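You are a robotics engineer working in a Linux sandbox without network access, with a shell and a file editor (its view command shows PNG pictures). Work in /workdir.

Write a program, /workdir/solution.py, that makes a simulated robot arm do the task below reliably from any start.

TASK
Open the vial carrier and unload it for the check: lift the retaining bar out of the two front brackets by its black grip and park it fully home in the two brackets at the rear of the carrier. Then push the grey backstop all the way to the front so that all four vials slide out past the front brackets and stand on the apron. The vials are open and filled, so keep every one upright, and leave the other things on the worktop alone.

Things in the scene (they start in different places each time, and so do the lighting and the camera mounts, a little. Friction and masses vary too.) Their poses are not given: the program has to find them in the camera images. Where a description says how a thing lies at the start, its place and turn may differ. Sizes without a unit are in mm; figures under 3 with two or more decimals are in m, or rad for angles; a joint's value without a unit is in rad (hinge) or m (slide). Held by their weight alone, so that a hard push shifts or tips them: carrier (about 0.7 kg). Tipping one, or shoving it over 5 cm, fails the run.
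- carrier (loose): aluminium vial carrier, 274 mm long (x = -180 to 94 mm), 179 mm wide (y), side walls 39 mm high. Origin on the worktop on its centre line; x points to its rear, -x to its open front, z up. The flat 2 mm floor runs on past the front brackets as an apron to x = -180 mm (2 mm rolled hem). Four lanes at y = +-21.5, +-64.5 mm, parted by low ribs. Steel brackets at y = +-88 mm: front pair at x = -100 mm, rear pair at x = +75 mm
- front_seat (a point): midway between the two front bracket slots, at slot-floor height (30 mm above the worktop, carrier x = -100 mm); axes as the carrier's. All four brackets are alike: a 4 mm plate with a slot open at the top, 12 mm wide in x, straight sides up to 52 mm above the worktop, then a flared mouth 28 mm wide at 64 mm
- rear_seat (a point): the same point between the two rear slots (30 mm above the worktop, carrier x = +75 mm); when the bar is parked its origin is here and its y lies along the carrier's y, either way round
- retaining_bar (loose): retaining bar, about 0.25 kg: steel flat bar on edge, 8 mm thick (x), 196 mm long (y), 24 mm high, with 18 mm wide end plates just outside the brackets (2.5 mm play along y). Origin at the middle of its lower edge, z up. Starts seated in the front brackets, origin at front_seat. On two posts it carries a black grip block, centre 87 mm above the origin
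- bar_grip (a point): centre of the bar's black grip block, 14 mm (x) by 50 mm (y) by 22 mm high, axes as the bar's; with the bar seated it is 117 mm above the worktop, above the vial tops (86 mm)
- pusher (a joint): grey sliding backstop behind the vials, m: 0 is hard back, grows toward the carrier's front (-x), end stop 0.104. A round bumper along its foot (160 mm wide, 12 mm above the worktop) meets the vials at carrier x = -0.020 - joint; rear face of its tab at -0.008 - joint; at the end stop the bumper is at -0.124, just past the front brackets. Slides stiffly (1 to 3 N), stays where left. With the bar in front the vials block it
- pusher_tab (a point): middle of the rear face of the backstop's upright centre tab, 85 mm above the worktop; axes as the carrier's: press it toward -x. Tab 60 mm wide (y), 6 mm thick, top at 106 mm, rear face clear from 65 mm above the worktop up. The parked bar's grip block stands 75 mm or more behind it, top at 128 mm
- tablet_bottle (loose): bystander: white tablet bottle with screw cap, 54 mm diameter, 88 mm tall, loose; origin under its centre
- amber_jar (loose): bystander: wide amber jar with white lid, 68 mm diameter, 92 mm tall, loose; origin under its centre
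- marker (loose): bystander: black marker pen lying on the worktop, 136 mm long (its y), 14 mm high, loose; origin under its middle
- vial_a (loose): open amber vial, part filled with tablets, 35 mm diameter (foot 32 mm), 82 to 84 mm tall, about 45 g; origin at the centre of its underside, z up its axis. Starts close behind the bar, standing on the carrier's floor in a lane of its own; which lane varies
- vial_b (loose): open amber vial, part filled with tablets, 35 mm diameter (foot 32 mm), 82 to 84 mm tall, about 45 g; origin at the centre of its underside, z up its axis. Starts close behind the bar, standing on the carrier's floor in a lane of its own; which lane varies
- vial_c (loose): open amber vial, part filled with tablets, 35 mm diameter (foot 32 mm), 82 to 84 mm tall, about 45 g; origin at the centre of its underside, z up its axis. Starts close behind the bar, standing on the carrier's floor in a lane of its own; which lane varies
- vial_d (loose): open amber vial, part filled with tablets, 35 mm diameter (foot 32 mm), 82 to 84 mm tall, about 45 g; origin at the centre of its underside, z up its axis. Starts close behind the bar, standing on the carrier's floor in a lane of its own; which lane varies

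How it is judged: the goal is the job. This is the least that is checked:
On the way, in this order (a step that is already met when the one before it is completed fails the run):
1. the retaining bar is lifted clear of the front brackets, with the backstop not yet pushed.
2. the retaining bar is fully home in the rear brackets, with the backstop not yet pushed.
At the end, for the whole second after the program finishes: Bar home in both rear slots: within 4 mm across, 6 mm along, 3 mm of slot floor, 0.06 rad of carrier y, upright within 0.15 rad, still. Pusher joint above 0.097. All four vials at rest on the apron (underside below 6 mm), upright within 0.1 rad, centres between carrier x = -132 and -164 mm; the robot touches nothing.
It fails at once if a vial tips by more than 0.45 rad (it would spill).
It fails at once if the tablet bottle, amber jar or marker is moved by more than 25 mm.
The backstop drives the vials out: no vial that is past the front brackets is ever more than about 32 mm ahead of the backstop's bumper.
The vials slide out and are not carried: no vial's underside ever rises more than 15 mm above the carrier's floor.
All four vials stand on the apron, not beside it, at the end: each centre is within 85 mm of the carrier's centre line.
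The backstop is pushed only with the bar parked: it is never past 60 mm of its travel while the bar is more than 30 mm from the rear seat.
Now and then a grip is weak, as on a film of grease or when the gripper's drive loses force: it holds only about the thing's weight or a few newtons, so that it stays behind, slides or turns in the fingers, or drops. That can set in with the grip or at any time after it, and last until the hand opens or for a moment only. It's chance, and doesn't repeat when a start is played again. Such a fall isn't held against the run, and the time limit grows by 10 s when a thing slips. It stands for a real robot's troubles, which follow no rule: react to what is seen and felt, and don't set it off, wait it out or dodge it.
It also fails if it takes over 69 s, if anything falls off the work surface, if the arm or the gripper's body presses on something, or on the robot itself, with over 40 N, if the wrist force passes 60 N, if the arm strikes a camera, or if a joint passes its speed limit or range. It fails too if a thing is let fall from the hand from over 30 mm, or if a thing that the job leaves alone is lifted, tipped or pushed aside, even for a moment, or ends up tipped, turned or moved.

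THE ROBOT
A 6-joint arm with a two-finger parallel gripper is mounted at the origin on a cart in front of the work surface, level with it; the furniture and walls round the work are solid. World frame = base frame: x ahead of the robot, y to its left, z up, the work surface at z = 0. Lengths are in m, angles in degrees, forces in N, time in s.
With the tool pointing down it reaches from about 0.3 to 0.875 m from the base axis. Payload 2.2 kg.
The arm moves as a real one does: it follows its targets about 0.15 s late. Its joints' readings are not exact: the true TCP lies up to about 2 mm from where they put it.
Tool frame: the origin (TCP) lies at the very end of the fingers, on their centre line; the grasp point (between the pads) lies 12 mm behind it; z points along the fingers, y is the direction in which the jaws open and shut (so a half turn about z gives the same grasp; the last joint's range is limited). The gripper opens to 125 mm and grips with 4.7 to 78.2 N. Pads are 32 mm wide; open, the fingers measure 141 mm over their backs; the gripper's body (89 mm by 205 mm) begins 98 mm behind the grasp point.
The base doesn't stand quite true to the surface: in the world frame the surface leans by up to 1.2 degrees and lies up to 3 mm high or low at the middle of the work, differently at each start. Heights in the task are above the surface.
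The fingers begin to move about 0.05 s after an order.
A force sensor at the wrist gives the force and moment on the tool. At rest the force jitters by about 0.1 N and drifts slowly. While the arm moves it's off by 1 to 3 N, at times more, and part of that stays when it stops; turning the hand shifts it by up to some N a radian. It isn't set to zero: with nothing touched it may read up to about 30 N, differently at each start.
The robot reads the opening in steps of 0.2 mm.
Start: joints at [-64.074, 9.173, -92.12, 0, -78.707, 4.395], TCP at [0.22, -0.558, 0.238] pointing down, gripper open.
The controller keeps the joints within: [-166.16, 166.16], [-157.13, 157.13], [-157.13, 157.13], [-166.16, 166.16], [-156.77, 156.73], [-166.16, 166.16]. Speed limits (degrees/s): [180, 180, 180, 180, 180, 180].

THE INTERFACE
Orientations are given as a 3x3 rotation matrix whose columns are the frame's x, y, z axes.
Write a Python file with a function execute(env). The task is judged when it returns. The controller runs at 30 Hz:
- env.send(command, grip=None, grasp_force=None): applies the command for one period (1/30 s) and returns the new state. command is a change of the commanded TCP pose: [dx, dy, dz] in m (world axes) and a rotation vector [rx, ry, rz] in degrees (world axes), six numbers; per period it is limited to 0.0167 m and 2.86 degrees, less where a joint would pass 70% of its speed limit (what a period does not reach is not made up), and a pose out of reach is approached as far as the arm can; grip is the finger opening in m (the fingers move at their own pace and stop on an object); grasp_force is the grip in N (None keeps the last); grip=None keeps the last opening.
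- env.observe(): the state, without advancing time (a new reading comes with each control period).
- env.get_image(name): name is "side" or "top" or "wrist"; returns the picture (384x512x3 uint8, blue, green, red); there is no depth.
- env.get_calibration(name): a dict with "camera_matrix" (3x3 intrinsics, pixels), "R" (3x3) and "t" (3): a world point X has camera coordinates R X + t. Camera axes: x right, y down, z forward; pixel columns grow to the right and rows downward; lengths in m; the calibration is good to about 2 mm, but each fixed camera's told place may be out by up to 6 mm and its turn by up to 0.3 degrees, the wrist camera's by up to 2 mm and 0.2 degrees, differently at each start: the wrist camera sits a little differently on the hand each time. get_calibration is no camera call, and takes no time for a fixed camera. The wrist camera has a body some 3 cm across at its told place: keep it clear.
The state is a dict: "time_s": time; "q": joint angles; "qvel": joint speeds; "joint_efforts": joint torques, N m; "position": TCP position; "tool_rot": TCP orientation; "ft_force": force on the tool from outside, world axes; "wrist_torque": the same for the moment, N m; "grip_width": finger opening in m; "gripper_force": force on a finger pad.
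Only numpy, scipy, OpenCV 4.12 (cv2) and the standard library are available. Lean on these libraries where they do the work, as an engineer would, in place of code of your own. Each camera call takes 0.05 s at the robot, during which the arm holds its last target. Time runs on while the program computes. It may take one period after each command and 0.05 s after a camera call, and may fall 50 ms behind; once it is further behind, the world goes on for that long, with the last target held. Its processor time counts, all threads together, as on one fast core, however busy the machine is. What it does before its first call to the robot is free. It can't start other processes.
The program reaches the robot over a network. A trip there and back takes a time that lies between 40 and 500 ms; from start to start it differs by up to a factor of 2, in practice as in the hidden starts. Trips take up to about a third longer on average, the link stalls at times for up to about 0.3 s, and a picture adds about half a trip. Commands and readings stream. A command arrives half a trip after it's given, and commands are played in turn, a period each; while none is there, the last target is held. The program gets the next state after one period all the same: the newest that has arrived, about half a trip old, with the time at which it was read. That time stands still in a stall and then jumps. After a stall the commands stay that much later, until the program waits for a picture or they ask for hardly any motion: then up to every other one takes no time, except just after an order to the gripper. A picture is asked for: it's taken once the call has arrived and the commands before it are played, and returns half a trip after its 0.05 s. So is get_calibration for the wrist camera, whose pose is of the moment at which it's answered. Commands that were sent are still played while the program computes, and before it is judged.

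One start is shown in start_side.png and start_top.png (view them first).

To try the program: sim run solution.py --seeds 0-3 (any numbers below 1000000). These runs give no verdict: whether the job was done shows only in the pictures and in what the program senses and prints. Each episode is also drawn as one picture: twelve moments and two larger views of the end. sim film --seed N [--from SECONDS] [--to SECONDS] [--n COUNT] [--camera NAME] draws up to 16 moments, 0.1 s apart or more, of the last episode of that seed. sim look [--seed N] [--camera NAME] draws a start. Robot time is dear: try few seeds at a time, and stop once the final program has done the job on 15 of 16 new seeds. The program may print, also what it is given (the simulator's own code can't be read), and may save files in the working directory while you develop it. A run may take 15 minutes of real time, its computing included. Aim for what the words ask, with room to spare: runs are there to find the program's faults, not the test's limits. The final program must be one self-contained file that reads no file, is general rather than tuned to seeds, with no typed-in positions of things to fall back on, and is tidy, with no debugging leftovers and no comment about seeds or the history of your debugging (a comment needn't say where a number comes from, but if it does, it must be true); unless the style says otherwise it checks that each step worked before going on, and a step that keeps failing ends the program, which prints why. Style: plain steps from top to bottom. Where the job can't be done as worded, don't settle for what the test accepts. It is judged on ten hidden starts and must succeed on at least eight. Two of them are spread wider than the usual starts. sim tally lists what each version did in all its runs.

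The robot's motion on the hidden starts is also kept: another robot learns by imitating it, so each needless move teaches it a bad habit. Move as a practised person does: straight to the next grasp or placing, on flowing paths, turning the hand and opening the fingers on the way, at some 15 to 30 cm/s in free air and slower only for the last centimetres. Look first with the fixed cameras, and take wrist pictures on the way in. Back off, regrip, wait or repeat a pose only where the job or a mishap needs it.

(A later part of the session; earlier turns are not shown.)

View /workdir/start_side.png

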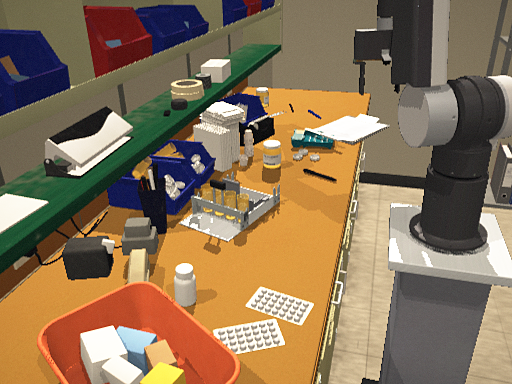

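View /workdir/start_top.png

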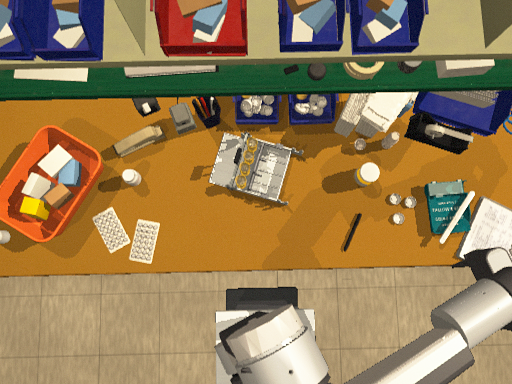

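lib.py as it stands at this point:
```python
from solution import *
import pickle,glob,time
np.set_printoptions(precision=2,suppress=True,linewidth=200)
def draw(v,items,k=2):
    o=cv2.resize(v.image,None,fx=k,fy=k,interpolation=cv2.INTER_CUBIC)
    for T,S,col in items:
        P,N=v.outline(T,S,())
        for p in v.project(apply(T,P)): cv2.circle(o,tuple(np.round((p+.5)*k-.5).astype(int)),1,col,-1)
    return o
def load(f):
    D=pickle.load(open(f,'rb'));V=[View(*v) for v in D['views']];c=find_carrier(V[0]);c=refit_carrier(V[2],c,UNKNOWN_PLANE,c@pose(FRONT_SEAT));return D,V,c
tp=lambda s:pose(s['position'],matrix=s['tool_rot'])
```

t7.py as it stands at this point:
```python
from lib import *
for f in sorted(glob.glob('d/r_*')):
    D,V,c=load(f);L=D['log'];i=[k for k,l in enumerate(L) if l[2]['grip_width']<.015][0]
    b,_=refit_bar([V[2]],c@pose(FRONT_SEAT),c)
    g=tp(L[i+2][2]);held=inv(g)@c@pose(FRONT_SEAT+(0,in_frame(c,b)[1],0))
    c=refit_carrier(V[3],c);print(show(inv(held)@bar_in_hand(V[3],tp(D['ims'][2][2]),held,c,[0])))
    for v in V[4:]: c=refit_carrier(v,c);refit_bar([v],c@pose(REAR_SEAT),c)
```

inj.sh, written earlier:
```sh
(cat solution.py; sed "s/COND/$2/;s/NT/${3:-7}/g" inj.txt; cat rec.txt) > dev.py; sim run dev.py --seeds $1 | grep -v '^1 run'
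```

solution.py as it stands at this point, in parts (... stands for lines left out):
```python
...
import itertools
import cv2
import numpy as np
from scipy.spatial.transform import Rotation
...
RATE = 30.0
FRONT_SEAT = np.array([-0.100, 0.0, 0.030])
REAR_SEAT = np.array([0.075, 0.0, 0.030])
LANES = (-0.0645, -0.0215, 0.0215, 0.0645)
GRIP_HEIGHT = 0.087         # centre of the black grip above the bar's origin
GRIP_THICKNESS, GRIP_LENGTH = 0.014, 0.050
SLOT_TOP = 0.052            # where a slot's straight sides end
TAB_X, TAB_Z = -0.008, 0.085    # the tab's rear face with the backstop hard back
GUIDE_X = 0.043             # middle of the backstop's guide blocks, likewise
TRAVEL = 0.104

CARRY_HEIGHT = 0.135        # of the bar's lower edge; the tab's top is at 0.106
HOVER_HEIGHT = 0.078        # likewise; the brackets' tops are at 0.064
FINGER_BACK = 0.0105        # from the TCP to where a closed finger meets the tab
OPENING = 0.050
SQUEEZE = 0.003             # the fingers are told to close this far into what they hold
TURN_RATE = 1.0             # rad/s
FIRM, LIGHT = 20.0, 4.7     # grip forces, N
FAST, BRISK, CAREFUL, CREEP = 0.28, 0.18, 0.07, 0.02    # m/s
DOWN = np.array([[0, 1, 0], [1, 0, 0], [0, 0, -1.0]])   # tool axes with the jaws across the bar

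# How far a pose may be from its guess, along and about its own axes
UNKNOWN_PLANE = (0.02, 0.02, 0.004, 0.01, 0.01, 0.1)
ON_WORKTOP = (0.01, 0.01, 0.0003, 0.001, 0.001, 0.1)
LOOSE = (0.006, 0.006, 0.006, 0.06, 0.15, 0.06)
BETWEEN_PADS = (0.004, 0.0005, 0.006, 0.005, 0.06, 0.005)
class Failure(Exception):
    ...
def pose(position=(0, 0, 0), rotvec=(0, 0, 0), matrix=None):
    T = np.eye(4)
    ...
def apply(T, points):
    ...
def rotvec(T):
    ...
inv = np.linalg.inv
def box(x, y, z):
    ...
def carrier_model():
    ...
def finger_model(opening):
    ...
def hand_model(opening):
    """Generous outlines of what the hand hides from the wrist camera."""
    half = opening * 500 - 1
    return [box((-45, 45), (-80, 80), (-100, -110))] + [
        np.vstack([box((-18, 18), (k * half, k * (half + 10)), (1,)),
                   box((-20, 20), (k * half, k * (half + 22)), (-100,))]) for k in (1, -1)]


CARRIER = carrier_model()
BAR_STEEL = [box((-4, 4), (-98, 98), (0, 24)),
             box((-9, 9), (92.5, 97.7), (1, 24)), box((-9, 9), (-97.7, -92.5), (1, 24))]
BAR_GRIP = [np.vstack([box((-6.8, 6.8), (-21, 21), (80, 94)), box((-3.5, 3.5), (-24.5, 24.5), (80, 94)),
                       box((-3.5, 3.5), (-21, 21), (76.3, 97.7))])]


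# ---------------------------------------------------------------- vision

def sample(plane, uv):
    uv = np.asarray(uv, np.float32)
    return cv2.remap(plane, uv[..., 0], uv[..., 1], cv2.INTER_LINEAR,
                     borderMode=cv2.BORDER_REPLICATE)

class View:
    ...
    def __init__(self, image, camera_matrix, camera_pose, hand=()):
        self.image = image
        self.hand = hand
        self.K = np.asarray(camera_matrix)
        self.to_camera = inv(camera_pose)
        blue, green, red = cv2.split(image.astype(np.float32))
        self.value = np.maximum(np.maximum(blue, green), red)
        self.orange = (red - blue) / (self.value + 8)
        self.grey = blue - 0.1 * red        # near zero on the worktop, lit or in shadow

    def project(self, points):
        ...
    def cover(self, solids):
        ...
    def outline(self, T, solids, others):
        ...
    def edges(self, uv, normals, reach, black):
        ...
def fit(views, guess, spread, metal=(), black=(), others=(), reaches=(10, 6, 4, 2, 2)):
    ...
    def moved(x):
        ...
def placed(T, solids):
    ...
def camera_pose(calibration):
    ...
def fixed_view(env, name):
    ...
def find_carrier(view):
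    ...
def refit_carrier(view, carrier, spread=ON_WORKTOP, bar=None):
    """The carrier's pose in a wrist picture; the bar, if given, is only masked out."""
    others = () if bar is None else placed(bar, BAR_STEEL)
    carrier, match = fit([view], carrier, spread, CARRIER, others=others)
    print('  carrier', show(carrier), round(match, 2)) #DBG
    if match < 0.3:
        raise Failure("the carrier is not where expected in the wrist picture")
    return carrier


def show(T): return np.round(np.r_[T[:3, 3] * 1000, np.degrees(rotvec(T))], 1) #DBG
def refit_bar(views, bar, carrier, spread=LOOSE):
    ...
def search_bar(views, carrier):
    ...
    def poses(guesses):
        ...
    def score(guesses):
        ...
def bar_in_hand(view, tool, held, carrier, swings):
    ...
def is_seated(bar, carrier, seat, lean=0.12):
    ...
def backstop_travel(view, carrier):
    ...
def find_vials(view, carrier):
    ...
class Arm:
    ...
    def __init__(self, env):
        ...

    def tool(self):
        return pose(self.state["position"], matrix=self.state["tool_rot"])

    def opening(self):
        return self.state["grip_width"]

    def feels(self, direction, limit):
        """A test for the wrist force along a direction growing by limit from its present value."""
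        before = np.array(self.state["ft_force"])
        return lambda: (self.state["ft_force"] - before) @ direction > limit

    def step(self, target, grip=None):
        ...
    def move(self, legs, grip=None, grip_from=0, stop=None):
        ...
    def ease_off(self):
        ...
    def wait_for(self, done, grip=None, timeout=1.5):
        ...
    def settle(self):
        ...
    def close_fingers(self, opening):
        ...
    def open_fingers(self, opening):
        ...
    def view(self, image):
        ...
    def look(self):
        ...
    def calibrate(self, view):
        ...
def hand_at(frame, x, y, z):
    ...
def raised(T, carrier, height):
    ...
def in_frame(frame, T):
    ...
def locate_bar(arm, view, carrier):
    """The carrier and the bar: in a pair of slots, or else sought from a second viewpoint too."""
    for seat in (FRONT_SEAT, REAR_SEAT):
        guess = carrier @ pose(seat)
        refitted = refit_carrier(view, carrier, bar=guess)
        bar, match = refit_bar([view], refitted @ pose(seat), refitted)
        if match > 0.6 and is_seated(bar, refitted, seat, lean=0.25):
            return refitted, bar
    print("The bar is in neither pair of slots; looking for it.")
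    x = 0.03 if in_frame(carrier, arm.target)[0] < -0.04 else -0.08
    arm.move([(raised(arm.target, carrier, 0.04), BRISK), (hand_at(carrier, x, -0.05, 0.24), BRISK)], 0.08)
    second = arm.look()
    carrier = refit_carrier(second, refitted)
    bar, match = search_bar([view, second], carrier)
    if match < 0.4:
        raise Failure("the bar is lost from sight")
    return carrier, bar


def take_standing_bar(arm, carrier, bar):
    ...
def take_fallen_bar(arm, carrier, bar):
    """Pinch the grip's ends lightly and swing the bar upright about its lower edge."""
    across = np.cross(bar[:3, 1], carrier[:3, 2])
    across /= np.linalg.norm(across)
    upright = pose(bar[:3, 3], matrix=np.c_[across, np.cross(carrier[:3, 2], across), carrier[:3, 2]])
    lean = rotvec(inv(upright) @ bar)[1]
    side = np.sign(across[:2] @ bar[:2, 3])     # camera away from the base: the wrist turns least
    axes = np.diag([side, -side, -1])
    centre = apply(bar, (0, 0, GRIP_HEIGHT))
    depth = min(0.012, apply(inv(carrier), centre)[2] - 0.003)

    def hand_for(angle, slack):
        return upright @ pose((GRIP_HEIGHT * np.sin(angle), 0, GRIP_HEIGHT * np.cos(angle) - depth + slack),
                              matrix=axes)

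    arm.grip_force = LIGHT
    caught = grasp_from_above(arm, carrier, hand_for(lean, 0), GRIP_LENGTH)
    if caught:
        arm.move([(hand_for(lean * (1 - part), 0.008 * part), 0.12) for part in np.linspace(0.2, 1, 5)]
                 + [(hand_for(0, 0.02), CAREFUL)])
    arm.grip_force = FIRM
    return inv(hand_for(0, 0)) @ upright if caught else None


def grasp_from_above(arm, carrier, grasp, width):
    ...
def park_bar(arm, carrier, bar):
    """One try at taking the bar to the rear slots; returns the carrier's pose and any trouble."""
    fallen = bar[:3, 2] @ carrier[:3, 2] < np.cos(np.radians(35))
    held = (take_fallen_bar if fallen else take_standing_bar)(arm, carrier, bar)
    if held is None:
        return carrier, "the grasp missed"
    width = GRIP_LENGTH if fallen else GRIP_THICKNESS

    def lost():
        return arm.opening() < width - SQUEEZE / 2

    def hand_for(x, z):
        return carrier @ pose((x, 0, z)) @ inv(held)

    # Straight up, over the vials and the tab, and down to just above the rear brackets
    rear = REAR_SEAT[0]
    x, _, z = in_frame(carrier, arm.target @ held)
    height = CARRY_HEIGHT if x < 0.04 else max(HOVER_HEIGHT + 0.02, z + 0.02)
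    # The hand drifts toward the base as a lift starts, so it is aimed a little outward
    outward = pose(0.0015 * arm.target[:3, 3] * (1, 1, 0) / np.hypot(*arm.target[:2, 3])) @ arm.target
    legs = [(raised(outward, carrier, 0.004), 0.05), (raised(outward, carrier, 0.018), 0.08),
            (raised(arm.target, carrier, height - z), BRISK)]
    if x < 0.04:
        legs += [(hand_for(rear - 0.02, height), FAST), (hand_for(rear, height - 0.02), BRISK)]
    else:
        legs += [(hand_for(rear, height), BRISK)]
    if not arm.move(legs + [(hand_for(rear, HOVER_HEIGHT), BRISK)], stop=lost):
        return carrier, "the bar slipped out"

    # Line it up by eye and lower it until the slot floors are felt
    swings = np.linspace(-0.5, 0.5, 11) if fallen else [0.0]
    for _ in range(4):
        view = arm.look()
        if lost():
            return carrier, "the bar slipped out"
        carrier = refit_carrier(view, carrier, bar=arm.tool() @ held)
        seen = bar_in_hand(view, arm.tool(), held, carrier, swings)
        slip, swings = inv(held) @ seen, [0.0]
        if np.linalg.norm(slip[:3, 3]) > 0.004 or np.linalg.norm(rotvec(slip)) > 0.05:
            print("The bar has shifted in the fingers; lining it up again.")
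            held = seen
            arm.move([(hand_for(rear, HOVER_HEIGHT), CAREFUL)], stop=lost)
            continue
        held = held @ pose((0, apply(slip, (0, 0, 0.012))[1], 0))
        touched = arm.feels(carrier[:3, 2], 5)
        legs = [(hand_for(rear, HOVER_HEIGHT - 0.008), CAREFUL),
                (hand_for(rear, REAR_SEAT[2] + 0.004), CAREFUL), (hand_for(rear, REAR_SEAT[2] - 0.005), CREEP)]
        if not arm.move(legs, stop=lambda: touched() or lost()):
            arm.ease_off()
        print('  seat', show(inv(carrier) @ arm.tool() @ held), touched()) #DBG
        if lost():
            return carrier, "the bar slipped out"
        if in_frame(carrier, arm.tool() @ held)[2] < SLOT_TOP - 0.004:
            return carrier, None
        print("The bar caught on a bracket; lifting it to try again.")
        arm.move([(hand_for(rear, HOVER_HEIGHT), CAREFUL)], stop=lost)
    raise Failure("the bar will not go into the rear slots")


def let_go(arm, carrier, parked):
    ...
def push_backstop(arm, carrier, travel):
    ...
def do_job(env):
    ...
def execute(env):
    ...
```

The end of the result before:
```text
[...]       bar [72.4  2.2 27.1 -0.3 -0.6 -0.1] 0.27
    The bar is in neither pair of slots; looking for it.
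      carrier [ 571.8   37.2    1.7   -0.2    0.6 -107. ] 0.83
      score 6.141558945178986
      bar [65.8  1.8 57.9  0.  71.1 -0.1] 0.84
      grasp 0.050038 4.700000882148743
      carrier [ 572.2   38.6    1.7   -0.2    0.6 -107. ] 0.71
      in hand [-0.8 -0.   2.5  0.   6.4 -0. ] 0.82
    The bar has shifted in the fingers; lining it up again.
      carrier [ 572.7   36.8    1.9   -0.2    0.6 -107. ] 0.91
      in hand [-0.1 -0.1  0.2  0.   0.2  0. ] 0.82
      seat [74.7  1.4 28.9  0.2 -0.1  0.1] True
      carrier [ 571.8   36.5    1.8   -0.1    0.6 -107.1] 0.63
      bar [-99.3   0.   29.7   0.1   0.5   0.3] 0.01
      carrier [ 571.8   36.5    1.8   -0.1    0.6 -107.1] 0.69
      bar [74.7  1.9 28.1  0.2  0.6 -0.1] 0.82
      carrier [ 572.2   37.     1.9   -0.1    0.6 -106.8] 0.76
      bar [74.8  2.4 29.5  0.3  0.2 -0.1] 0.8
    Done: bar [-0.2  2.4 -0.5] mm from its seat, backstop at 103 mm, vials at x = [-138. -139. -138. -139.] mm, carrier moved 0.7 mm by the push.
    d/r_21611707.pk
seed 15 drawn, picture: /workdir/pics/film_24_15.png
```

```bash
cd /workdir; sim film --seed 14 --from 12.5 --to 16.5 --n 12 --camera wrist; cat > t7.py <<'E'
from lib import *
D,V,c=load('d/r_21606450.pk')
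for d,g,s in D['log'][::2]:
    if 13<s['time_s']<16.3 or 23<s['time_s']<27: print(round(s['time_s'],2),show(inv(c)@tp(s))[:3],g,round(s['grip_width']*1000,1),round(s['gripper_force'],1),c[:3,:3].T@s['ft_force'])
c2=refit_carrier(V[4],c)
cv2.imwrite('a.png',np.hstack([draw(V[4],[(c,CARRIER,(255,0,0)),(c2,CARRIER,(0,255,0))]),draw(V[7],[(c,CARRIER,(255,0,0))])]))
E
python3 t7.py; ls -t pics | head -1
```

View /workdir/pics/part_3_14.png

View /workdir/a.png

```text
picture: /workdir/pics/part_3_14.png
  carrier [604.2  39.5   3.1  -0.7  -0.9 -69.6] 0.78
13.06 [107.8   0.7  84.3] 0.086 86.1 0.0 [-2.75  4.56 -3.55]
13.12 [107.8   0.7  72.3] 0.086 86.1 0.0 [-2.16  5.56 -2.23]
13.19 [107.7   0.7  60.4] 0.086 86.1 0.0 [-2.73  6.22 -2.43]
13.26 [107.7   0.6  49.2] 0.086 86.1 0.0 [-1.9   5.63 -2.47]
13.32 [107.8   0.4  39.3] 0.086 86.1 0.0 [-1.23  4.68 -3.48]
13.39 [108.    0.5  31. ] 0.086 86.1 0.0 [-1.68  5.01 -2.82]
13.46 [108.3   0.9  24. ] 0.086 86.1 0.0 [-0.77  5.34 -2.39]
13.53 [108.6   1.2  17.6] 0.086 86.1 0.0 [-1.42  5.3  -2.16]
13.59 [108.7   1.   11.7] 0.086 86.1 0.0 [-1.65  6.17 -2.98]
13.66 [108.6   0.6   7. ] 0.086 86.1 0.0 [-2.17  5.6  -3.19]
13.72 [108.6   0.4   4.2] 0.047 86.1 0.0 [-1.39  5.04 -3.04]
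13.79 [108.8   0.7   3.3] 0.047 84.9 0.0 [-2.16  5.74 -2.87]
13.86 [109.    1.2   3.3] 0.047 72.9 0.0 [-1.55  5.51 -2.32]
13.93 [109.1   1.4   3.3] 0.047 56.5 0.0 [-2.01  5.59 -2.35]
13.99 [109.    1.2   3.2] 0.047 50.0 4.7 [-1.91  5.3  -2.41]
14.06 [109.1   1.3   3.1] 0.047 50.0 4.7 [-2.    5.55 -1.83]
14.12 [109.1   1.3   3.1] None 50.0 4.7 [-2.06  5.47 -1.31]
14.19 [109.1   1.2   3. ] None 50.0 4.7 [-2.03  5.37 -1.74]
14.26 [108.9   1.2   2.7] None 50.0 4.7 [-2.15  6.19 -2.02]
14.32 [108.9   1.2   2.7] None 50.0 4.7 [-2.05  6.22 -2.76]
14.39 [109.1   1.1   2.7] None 50.0 4.7 [-2.59  7.27 -3.06]
14.46 [109.3  -0.3   4.1] None 50.0 4.7 [-2.49  6.51 -4.11]
14.53 [110.6  -1.3   8.7] None 50.0 4.7 [-2.44  5.65 -4.57]
14.59 [113.1  -1.1  16.1] None 49.6 4.7 [-1.73  4.43 -4.2 ]
14.66 [115.7  -0.4  24.3] None 47.9 0.0 [-1.13  5.12 -3.18]
14.72 [118.    0.6  32.7] None 47.3 0.0 [-0.85  5.21 -3.13]
14.79 [119.2   0.8  40.7] None 47.1 0.0 [-2.39  5.69 -2.99]
14.86 [119.3   0.7  48.5] None 47.1 0.0 [-1.54  6.   -2.43]
14.93 [119.2   0.4  56.3] None 47.1 0.0 [-2.65  5.15 -1.51]
14.99 [119.1   0.1  64.2] None 47.1 0.0 [-1.34  4.12 -1.38]
15.06 [117.4   0.2  71.9] None 47.1 0.0 [-0.3   4.95 -1.6 ]
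15.12 [114.7   0.4  79.4] None 47.1 0.0 [-0.27  6.65 -2.39]
15.19 [111.3   0.5  86.5] None 47.1 0.0 [-2.59  5.61 -2.01]
15.26 [107.3   0.6  93.5] None 47.1 0.0 [-2.46  5.32 -1.86]
15.32 [103.    0.9 100.5] None 47.1 0.0 [-2.11  7.18 -3.33]
15.39 [ 98.6   1.5 107.3] None 47.1 0.0 [-1.49  5.28 -3.46]
15.46 [ 93.6   2.6 113.9] None 47.1 0.0 [-1.46  5.59 -1.59]
15.53 [ 87.6   2.5 119.3] None 47.1 0.0 [-0.22  6.62 -1.43]
15.59 [ 81.1   1.9 123.6] None 47.1 0.0 [-1.34  5.43 -1.44]
15.66 [ 74.5   1.5 127.7] None 47.1 0.0 [-2.79  5.83 -1.98]
15.72 [ 67.6   1.4 131.3] None 47.1 0.0 [-2.14  4.64 -2.66]
15.79 [ 60.2   1.3 134.2] None 47.1 0.0 [-2.49  6.   -2.99]
15.86 [ 52.7   1.1 136.4] None 47.1 0.0 [-2.    6.22 -2.81]
15.93 [ 45.4   0.8 138.5] None 47.1 0.0 [-2.53  5.38 -3.08]
15.99 [ 39.6   0.7 141.2] None 47.1 0.0 [-2.98  5.24 -3.19]
16.06 [ 36.    0.8 144.6] None 47.1 0.0 [-2.86  4.95 -2.45]
16.12 [ 34.3   0.5 147.7] None 47.1 0.0 [-1.89  4.92 -1.84]
16.19 [ 33.7  -0.3 149.6] None 47.1 0.0 [-2.22  5.67 -2.81]
16.26 [ 33.7  -0.2 151.1] 0.075 47.1 0.0 [-2.16  4.89 -2.22]
23.02 [107.2  -1.  157.6] 0.086 86.1 0.0 [-1.74  6.12 -1.58]
23.08 [107.8  -0.7 146.4] 0.086 86.1 0.0 [-3.09  5.67 -2.37]
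23.15 [107.7  -1.3 134.1] 0.086 86.1 0.0 [-3.87  5.   -3.14]
23.22 [107.7  -1.5 122. ] 0.086 86.1 0.0 [-3.79  4.95 -3.47]
23.28 [107.7  -1.5 110.1] 0.086 86.1 0.0 [-2.21  5.58 -2.02]
23.35 [107.7  -1.4  98.2] 0.086 86.1 0.0 [-1.4   5.03 -1.43]
23.42 [107.6  -1.3  86.2] 0.086 86.1 0.0 [-1.56  4.35 -1.79]
23.48 [107.6  -1.3  74.2] 0.086 86.1 0.0 [-2.44  4.69 -1.56]
23.55 [107.5  -1.3  62.3] 0.086 86.1 0.0 [-1.53  6.86 -2.44]
23.62 [107.5  -1.5  50.9] 0.086 86.1 0.0 [-1.11  5.55 -4.09]
23.68 [107.7  -1.7  40.8] 0.086 86.1 0.0 [-1.07  6.43 -3.5 ]
23.75 [108.1  -1.7  32.3] 0.086 86.1 0.0 [-1.99  6.3  -2.81]
23.82 [108.5  -1.3  25.1] 0.086 86.1 0.0 [-2.18  5.71 -2.6 ]
23.88 [108.8  -1.   18.6] 0.086 86.1 0.0 [-1.5   5.98 -1.41]
23.95 [108.9  -1.1  12.6] 0.086 86.1 0.0 [-1.89  5.06 -2.5 ]
24.02 [108.8  -1.5   7.7] 0.086 86.1 0.0 [-2.13  5.02 -3.77]
24.08 [108.7  -1.8   4.7] 0.047 86.1 0.0 [-1.84  5.93 -2.96]
24.15 [108.9  -1.5   3.5] 0.047 84.9 0.0 [-2.21  5.36 -3.2 ]
24.22 [109.1  -1.    3.4] 0.047 72.9 0.0 [-2.27  5.52 -2.49]
24.28 [109.2  -0.8   3.4] 0.047 56.5 0.0 [-1.92  5.64 -2.33]
24.35 [109.2  -0.9   3.3] 0.047 50.0 4.7 [-1.81  5.05 -2.33]
24.42 [109.2  -0.9   3.2] 0.047 50.0 4.7 [-2.05  5.35 -1.85]
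24.48 [109.2  -0.9   3.2] None 50.0 4.7 [-2.16  5.38 -1.57]
24.55 [109.2  -0.9   3.2] None 50.0 4.7 [-2.16  5.23 -0.83]
24.62 [109.2  -0.9   3.1] None 50.0 4.7 [-2.17  5.21 -0.38]
24.68 [109.2  -0.9   3.1] None 50.0 4.7 [-2.09  5.09 -0.45]
24.75 [109.2  -0.9   3.1] None 50.0 4.7 [-2.99  6.81 -1.83]
24.82 [109.6  -2.1   4.2] None 50.0 4.7 [-1.27  7.45 -5.15]
24.88 [110.9  -4.    8.4] None 50.0 4.7 [-1.54  6.36 -4.9 ]
24.95 [113.1  -3.8  15.6] None 50.0 4.7 [-1.89  6.95 -3.76]
25.02 [115.4  -3.1  24. ] None 50.0 4.7 [-3.87  6.46 -3.86]
25.08 [117.3  -2.6  32.3] None 50.0 4.7 [-3.28  6.98 -4.55]
25.15 [118.5  -2.2  40.3] None 50.0 4.7 [-1.77  5.31 -4.06]
25.22 [118.7  -2.   48.2] None 50.0 4.7 [-3.42  5.35 -4.77]
25.28 [118.6  -2.1  56.2] None 50.0 4.7 [-3.69  6.31 -5.05]
25.35 [118.2  -2.2  64. ] None 50.0 4.7 [-2.81  6.01 -5.3 ]
25.42 [116.6  -2.1  71.7] None 50.0 4.7 [-3.21  5.47 -5.65]
25.48 [114.1  -1.8  79.2] None 50.0 4.7 [-2.12  6.19 -5.21]
25.55 [111.1  -1.5  86.6] None 50.0 4.7 [-1.94  5.01 -4.76]
25.62 [107.6  -1.   94. ] None 50.0 4.7 [-2.16  5.37 -4.31]
25.68 [102.9  -1.1 100.7] None 50.0 4.7 [-3.84  5.23 -4.01]
25.75 [ 98.2  -0.9 107.2] None 50.0 4.7 [-3.41  3.81 -4.89]
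25.82 [ 93.2  -0.4 113.6] None 50.0 4.7 [-3.09  3.16 -4.81]
25.88 [ 87.3  -0.  118.8] None 50.0 4.7 [-2.53  4.46 -5.09]
25.95 [ 81.   -0.1 123.4] None 50.0 4.7 [-2.77  5.1  -5.79]
26.02 [ 74.5  -0.2 127.7] None 50.0 4.7 [-1.67  4.37 -5.28]
26.08 [ 67.6  -0.4 131.3] None 50.0 4.7 [-1.65  4.06 -4.46]
26.15 [ 60.3  -0.5 134.1] None 50.0 4.7 [-1.78  4.7  -5.3 ]
26.22 [ 52.8  -0.5 136.4] None 50.0 4.7 [-1.9   6.3  -5.35]
26.28 [ 45.5  -0.4 138.7] None 50.0 4.7 [-2.65  6.59 -5.23]
26.35 [ 39.5  -0.6 141.4] None 50.0 4.7 [-3.01  6.08 -5.58]
26.42 [ 36.   -0.7 144.6] None 50.0 4.7 [-3.12  6.06 -5.29]
26.48 [ 34.4  -0.8 147.7] None 50.0 4.7 [-2.12  5.82 -4.8 ]
26.55 [ 33.7  -1.8 149.6] None 50.0 4.7 [-2.57  4.8  -5.13]
26.62 [ 33.8  -1.9 151.1] None 49.8 20.0 [-2.5   6.16 -4.99]
26.68 [ 33.9  -1.4 152.1] None 49.8 20.0 [-2.    5.96 -5.21]
26.75 [ 33.9  -1.4 152.5] None 49.8 20.0 [-1.91  5.7  -5.31]
26.82 [ 33.9  -1.5 153. ] None 49.8 20.0 [-1.92  5.32 -5.66]
26.88 [ 34.   -1.4 154.3] None 49.8 20.0 [-1.62  5.12 -5.95]
26.95 [ 34.1  -0.9 157.1] None 49.8 20.0 [-1.78  4.76 -5.91]
  carrier [605.9  35.5   3.4  -0.7  -0.9 -69.4] 0.58
part_3_14.png
```

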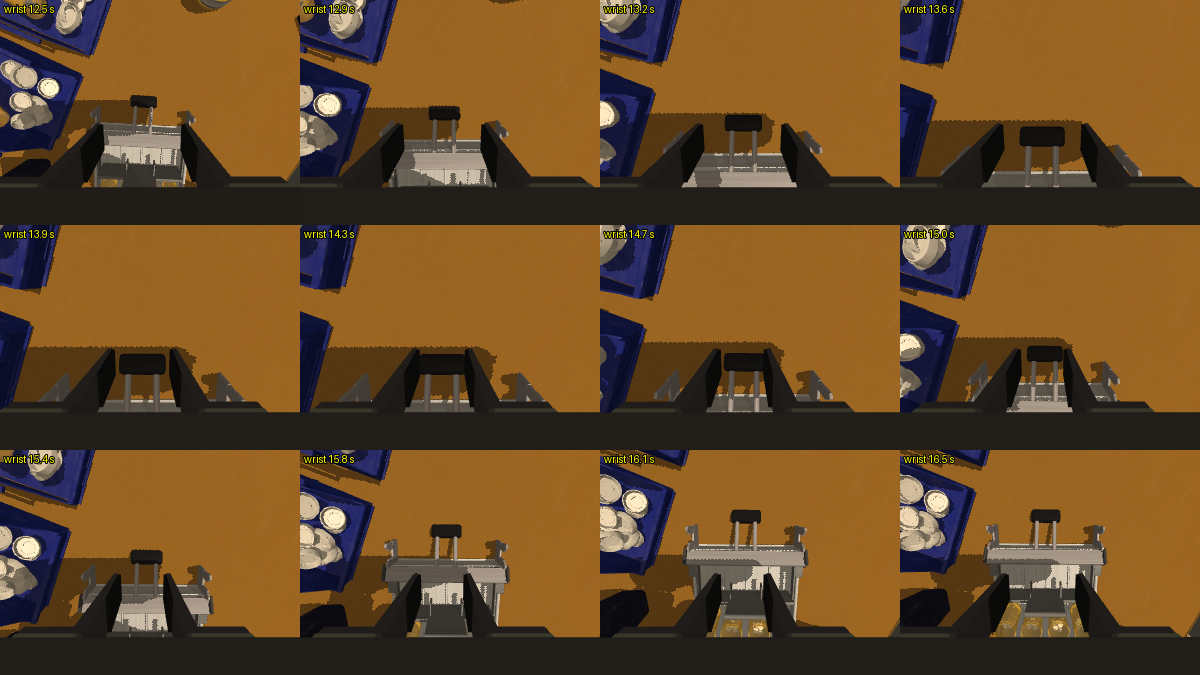

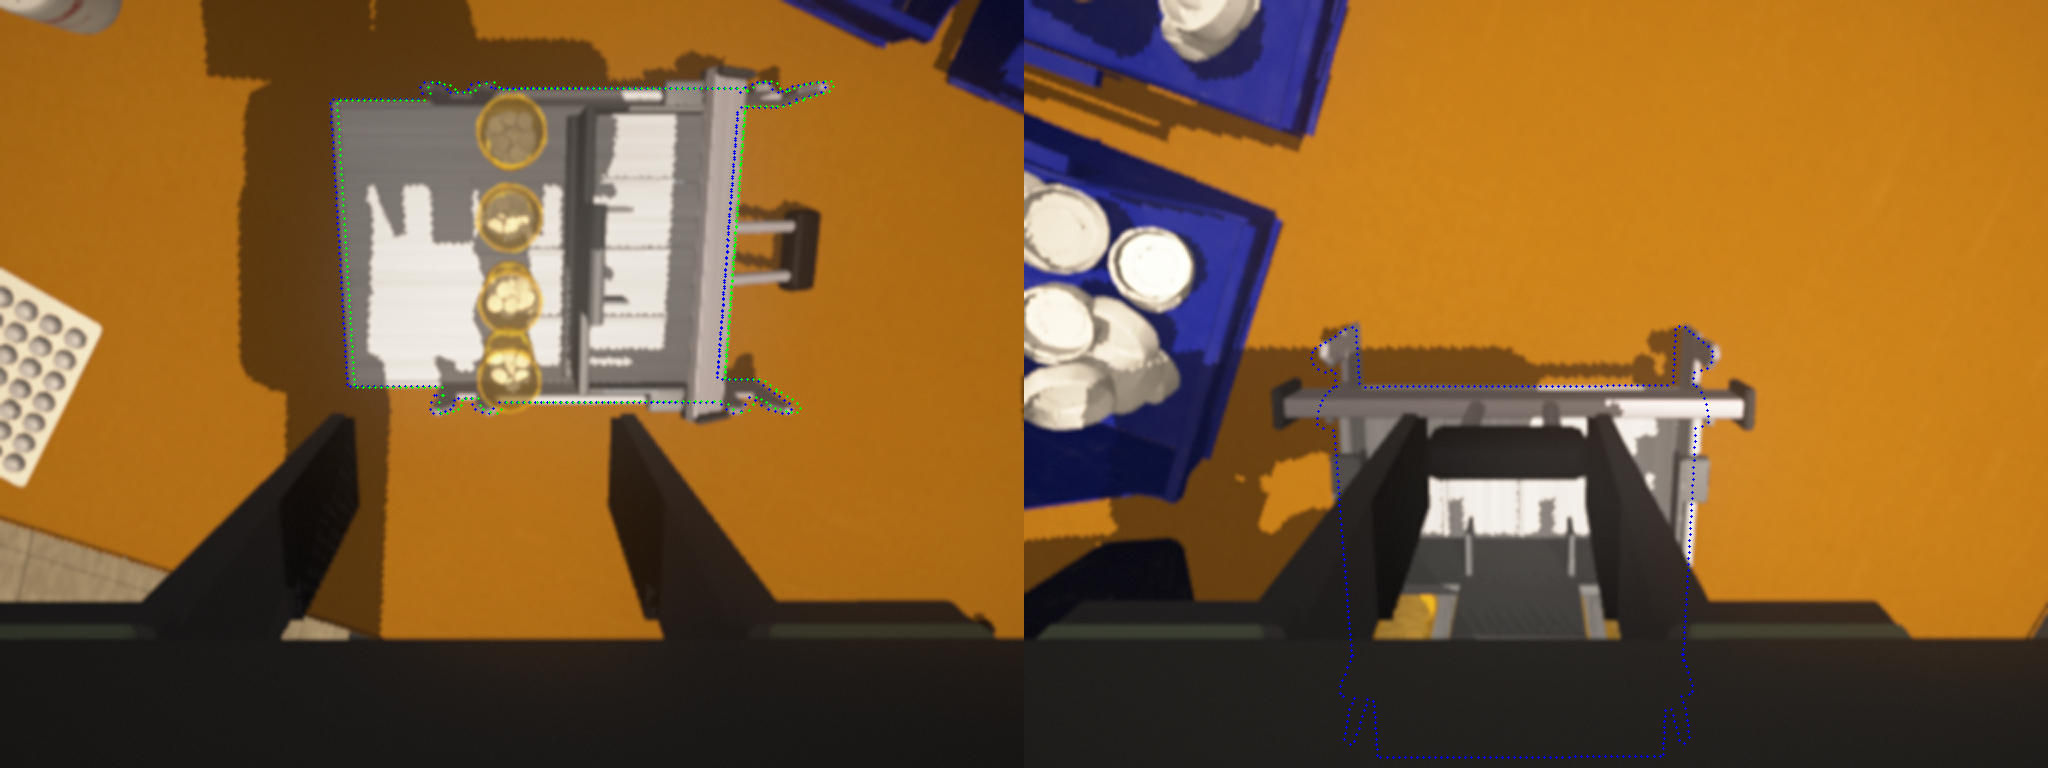

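```bash
cd /workdir; python3 - <<'E'
s=open('solution.py').read()
def rep(a,b):
    global s
    assert a in s,a
    s=s.replace(a,b)
rep("FIRM, LIGHT = 20.0, 4.7 ","FIRM, LIGHT = 20.0, 8.0 ")
a=s.index('BAR_GRIP = ');b=s.index('# ---------------------------------------------------------------- vision')
s=s[:a]+'''BAR_GRIP = [np.vstack([box((-6.9, 6.9), (-21.5, 21.5), (79.5, 94.5)),      # a block with rounded edges
                       box((-3.7, 3.7), (-24.8, 24.8), (79.5, 94.5)),
                       box((-3.7, 3.7), (-21.5, 21.5), (76.2, 97.8))])]


'''+s[b:]
rep('''    others = () if bar is None else placed(bar, BAR_STEEL)
''','''    others = view.hand + ([] if bar is None else placed(bar, BAR_STEEL))
''')
rep("        self.hand = hand\n","        self.hand = list(hand)\n")
rep('''        raise Failure("the bar is lost from sight")
    return carrier, bar''','''        raise Failure("the bar is lost from sight")
    return refit_carrier(second, carrier, bar=bar), bar''')
rep('''    if caught:
        arm.move([(hand_for(lean * (1 - part), 0.008 * part), 0.12) for part in np.linspace(0.2, 1, 5)]
                 + [(hand_for(0, 0.02), CAREFUL)])
''','''    if caught:
        swing = [(hand_for(lean * (1 - part), 0.008 * part), 0.12) for part in np.linspace(0.2, 1, 5)]
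        caught = arm.move(swing + [(hand_for(0, 0.02), CAREFUL)], stop=lambda: arm.has_lost(GRIP_LENGTH))
''')
rep('''    def feels(''','''    def has_lost(self, width):
        return self.opening() < width - SQUEEZE / 2

    def feels(''')
rep("        return arm.opening() < width - SQUEEZE / 2\n\n    def hand_for","        return arm.has_lost(width)\n\n    def hand_for")
rep('"the grasp missed"','"the grasp did not hold"')
rep('''        if np.linalg.norm(slip[:3, 3]) > 0.004 or np.linalg.norm(rotvec(slip)) > 0.05:
''','''        if np.any(abs(slip[:3, 3]) > (0.004, 0.004, 0.007)) or np.linalg.norm(rotvec(slip)) > 0.05:
''')
rep("held = held @ pose((0, apply(slip, (0, 0, 0.012))[1], 0))","held = held @ pose(apply(slip, (0, 0, 0.012)) * (1, 1, 0))")
open('solution.py','w').write(s)
E
python3 - <<'E' | grep -v carrier
from lib import *
for f in sorted(glob.glob('d/old/r_2158*')):
    D,V,c=load(f);L=D['log'];i=[k for k,l in enumerate(L) if l[2]['grip_width']<.015][0]
    b,_=refit_bar([V[2]],c@pose(FRONT_SEAT),c)
    g=tp(L[i+2][2]);held=inv(g)@c@pose(FRONT_SEAT+(0,in_frame(c,b)[1],0))
    c=refit_carrier(V[3],c);print(show(inv(held)@bar_in_hand(V[3],tp(D['ims'][2][2]),held,c,[0])))
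E
bash inj.sh 31 "p[0]>15"; bash inj.sh 32 "p[0]>70 and p[2]<100"; bash inj.sh 33 "p[0]>70 and p[2]<76"; bash inj.sh 34 "p[2]>70" 1; bash inj.sh 35 "p[0]>-10"
```

```text
  bar [-100.9   -0.6   30.4   -0.3   -0.6   -0.2] 0.97
  in hand [ 0.5 -1.1 -1.6  0.4 -0.4 -0.1] 0.63
[-1.7  0.   1.6 -0.4  0.4  0.1]
  bar [-102.1   -1.3   31.     0.2    0.2   -0. ] 0.91
  in hand [-0.  -1.2 -1.4  0.1 -0.1 -0.1] 0.57
[-1.4 -0.2  1.3 -0.1  0.1  0.1]
  bar [-100.6   -1.3   30.1    0.4    0.1   -0.2] 0.78
  in hand [-0.7 -0.2 -0.4  0.7  0.4 -0.4] 0.69
[-1.2 -0.1  0.5  0.4  0.7  0.4]
  bar [-99.5   0.6  30.6  -0.3   0.3   0. ] 0.87
  in hand [ 0.2 -0.5 -0.4  0.2  0.3 -0.1] 0.57
[-0.7  0.6  0.4  0.3  0.2  0.1]
seed 31: ran (21.57 s, 1.4 s of it while the program computed)
  peaks (forces smoothed over 0.04 s; joint_speed as a share of its limit): {'wrist_N': 4.79, 'joint_speed': 0.36}
  printed:
      fingers [ 1.6  2.  -1.  -0.   0.   0. ] 0.5602836879432624
      carrier [513.7 -30.2   2.6   0.5  -0.5 -87.4] 0.91
      carrier [513.8 -30.2   2.6   0.5  -0.5 -87.4] 0.92
      bar [-100.8   -1.8   30.4    0.4    0.3   -0. ] 0.95
      grasp 0.013987 19.98460292816162
    At 7.2 s the bar slipped out.
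      carrier [513.9 -31.1   2.5   0.5  -0.5 -87. ] 0.69
      bar [-100.    0.   30.    0.   -0.   -0.] 0.0
      carrier [513.8 -31.    2.5   0.5  -0.5 -87.1] 0.68
      bar [76.2 -0.9 30.4  0.4 -2.6  0.2] 0.02
    The bar is in neither pair of slots; looking for it.
      carrier [513.5 -35.2   2.6   0.5  -0.5 -87.1] 0.56
      score 5.929933071136475
      bar [ 29.9   1.6  55.2  -0.3 120.1  -1. ] 0.8
      carrier [513.2 -31.5   2.8   0.5  -0.5 -87.2] 0.89
      grasp 0.050038 7.999987006187439
      carrier [512.6 -39.4   3.    0.5  -0.5 -87.6] 0.89
      in hand [  5.7   0.1  -1.9  -0.  -25.9   0.1] 0.77
    The bar has shifted in the fingers; lining it up again.
      carrier [512.6 -39.4   3.    0.5  -0.5 -87.6] 0.0
    Stopped: the carrier is not where expected in the wrist picture.
    d/r_21622092.pk
seed 31 drawn, picture: /workdir/pics/film_25_31.png
seed 32: ran (17.25 s, 0.86 s of it while the program computed)
  peaks (forces smoothed over 0.04 s; joint_speed as a share of its limit): {'wrist_N': 4.16, 'joint_speed': 0.2}
  printed:
      fingers [ 0.6  0.  -1.6  0.   0.  -0. ] 0.6153846153846154
      carrier [513.5   5.    4.2   0.5  -0.4 -94.3] 0.94
      carrier [513.5   5.    4.2   0.5  -0.4 -94.3] 0.95
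      bar [-100.2    0.7   29.9   -0.     0.3   -0.1] 0.93
      grasp 0.013987 19.958429038524628
    At 7.6 s the bar slipped out.
      carrier [513.7   4.5   3.9   0.4  -0.4 -94.3] 0.74
      bar [-100.    0.   30.    0.   -0.   -0.] 0.0
      carrier [513.7   4.5   3.9   0.4  -0.4 -94.3] 0.81
      bar [75.8 -1.3 29.4  0.5 -1.1  0.6] 0.51
    The bar is in neither pair of slots; looking for it.
      carrier [512.8   3.8   4.5   0.5  -0.4 -94.3] 0.86
      score 5.65951581299305
      bar [74.  -1.1 30.6 -0.  -0.5 -0. ] 0.69
      carrier [512.8   3.9   4.9   0.5  -0.4 -94.3] 0.92
      carrier [513.2   4.2   4.8   0.5  -0.4 -94.2] 0.88
      bar [73.7 -1.6 30.5  0.1 -0.2 -0. ] 0.92
    Done: bar [-1.3 -1.6  0.5] mm from its seat, backstop at 103 mm, vials at x = [-139. -138. -138. -137.] mm, carrier moved 0.5 mm by the push.
    d/r_21626762.pk
seed 32 drawn, picture: /workdir/pics/film_26_32.png
seed 33: ran (14.62 s, 0.97 s of it while the program computed)
  peaks (forces smoothed over 0.04 s; joint_speed as a share of its limit): {'wrist_N': 21.24, 'joint_speed': 0.2}
  printed:
      fingers [ 2.3  0.3 -1.   0.1  0.   0. ] 0.5673758865248227
      carrier [580.3  81.7   0.3  -0.9   0.1 -97.3] 0.94
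      carrier [580.3  81.7   0.3  -0.9   0.1 -97.3] 0.94
      bar [-99.8   0.4  30.   -0.5   0.1  -0. ] 0.92
      grasp 0.013987 19.99322086572647
      carrier [580.7  81.6   0.2  -0.9   0.1 -97.4] 0.81
      in hand [-0.1  0.2  0.4  0.  -0.   0.1] 0.63
      seat [75.4 -0.5 56.6 -0.1 -0.1  0.1] True
    At 9.2 s the bar slipped out.
      carrier [581.1  81.2   0.1  -0.9   0.1 -97.3] 0.68
      bar [-100.    0.   30.    0.   -0.    0.] 0.0
      carrier [581.1  81.2   0.1  -0.9   0.1 -97.4] 0.72
      bar [76.   0.9 26.9  0.6 -0.9  1. ] 0.55
    The bar is in neither pair of slots; looking for it.
      carrier [580.1  81.1   0.5  -0.9   0.1 -97.4] 0.85
      score 6.020665153861046
      bar [74.3  1.2 29.2 -0.1 -0.1  0.1] 0.69
      carrier [580.1  81.2   0.8  -0.9   0.1 -97.4] 0.92
    Stopped: a vial is not standing in its lane.
    d/r_21630761.pk
seed 33 drawn, picture: /workdir/pics/film_27_33.png
seed 34: ran (17.71 s, 0.42 s of it while the program computed)
  peaks (forces smoothed over 0.04 s; joint_speed as a share of its limit): {'wrist_N': 18.58, 'joint_speed': 0.2}
  printed:
      fingers [-0.7 -0.2 -1.4 -0.   0.   0. ] 0.5804195804195804
      carrier [536.7   7.5   0.7  -0.5  -0.3 -79. ] 0.96
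      carrier [536.7   7.5   0.7  -0.5  -0.3 -79. ] 0.96
      bar [-100.2    0.5   29.8   -0.2    1.     0.1] 0.82
      grasp 0.013987 19.980158507823944
      carrier [536.3   7.8   0.6  -0.5  -0.3 -79.1] 0.8
      in hand [ 0.9  0.3 10.8  0.1 -1.1  0. ] 0.62
    The bar has shifted in the fingers; lining it up again.
      carrier [536.5   7.7   0.3  -0.5  -0.3 -79. ] 0.85
      in hand [-0.9 -0.2  4.5  0.   1.   0. ] 0.66
      seat [75.1  0.5 32.5 -0.  -0.1  0.1] True
      carrier [536.6   7.5   0.1  -0.5  -0.3 -79. ] 0.65
      bar [-98.9   0.   29.5   0.2   0.8   0.4] 0.01
      carrier [536.6   7.4   0.2  -0.5  -0.3 -79. ] 0.7
      bar [75.3 -0.4 28.4 -0.3  0.4  0. ] 0.86
      carrier [536.8   7.6   0.3  -0.5  -0.3 -79. ] 0.88
      bar [75.  -0.2 29.7  0.1  0.5  0.2] 0.93
    Done: bar [-0.  -0.2 -0.3] mm from its seat, backstop at 104 mm, vials at x = [-140. -139. -139. -138.] mm, carrier moved 0.3 mm by the push.
    d/r_21635026.pk
seed 34 drawn, picture: /workdir/pics/film_28_34.png
seed 35: ran (30.83 s, 1.82 s of it while the program computed)
  peaks (forces smoothed over 0.04 s; joint_speed as a share of its limit): {'wrist_N': 10.34, 'joint_speed': 0.33}
  printed:
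      fingers [-0.8  0.7 -0.6  0.1  0.  -0. ] 0.6293706293706294
      carrier [601.7 -14.5   0.7   0.1  -0.  -65.4] 0.93
      carrier [601.7 -14.5   0.7   0.1  -0.  -65.4] 0.93
      bar [-101.1   -0.6   30.4   -0.2    1.1   -0.2] 0.95
      grasp 0.013987 19.98995929956436
    At 7.1 s the bar slipped out.
      carrier [601.2 -14.2   0.3   0.1  -0.1 -65.3] 0.88
      bar [-99.    1.2  29.2  -0.5   1.3   0.2] 0.04
      carrier [601.2 -14.2   0.3   0.1  -0.1 -65.3] 0.83
      bar [74.4  3.  28.4  0.4 -2.8 -0.1] 0.01
    The bar is in neither pair of slots; looking for it.
      carrier [601.5 -15.5   1.    0.1  -0.  -65.4] 0.88
      score 4.6957621574401855
      bar [-27.3  -0.   40.7   0.2 -46.6   0.5] 0.83
      carrier [601.4 -15.4   1.4   0.1  -0.  -65.4] 0.93
      grasp 0.050038 10.288206986431874
      carrier [606.6 -24.3   1.4   0.1  -0.  -65.3] 0.59
      in hand [ 2.4  0.  -0.9  0.   5.3  0.1] 0.72
    The bar has shifted in the fingers; lining it up again.
      carrier [604.5 -18.    1.5   0.1  -0.  -65.4] 0.74
      in hand [-0.2 -0.  -0.1  0.   0.3  0.1] 0.81
      seat [74.4  0.4 28.4  0.   0.   0.1] True
      carrier [600.3 -13.7   1.5   0.1  -0.  -64.9] 0.65
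      bar [-100.   -0.   30.   -0.   -0.   -0.] 0.0
      carrier [600.4 -13.8   1.4   0.1  -0.  -64.8] 0.7
      bar [79.1  1.5 32.8  2.7 -4.9 -0.1] 0.49
    The bar is in neither pair of slots; looking for it.
      carrier [601.9 -16.4   1.6   0.1   0.  -65.2] 0.84
      score 5.399414747953415
      bar [76.5  1.3 29.9  0.1  0.3  0.2] 0.87
      carrier [601.9 -16.4   1.7   0.1   0.  -65.2] 0.91
      carrier [602.6 -16.2   1.6   0.    0.  -65.1] 0.91
      bar [76.9  0.8 29.5  0.1  0.4 -0.1] 0.92
    Done: bar [ 1.9  0.8 -0.5] mm from its seat, backstop at 104 mm, vials at x = [-140. -138. -140. -139.] mm, carrier moved 0.8 mm by the push.
    d/r_21642141.pk
seed 35 drawn, picture: /workdir/pics/film_29_35.png
```

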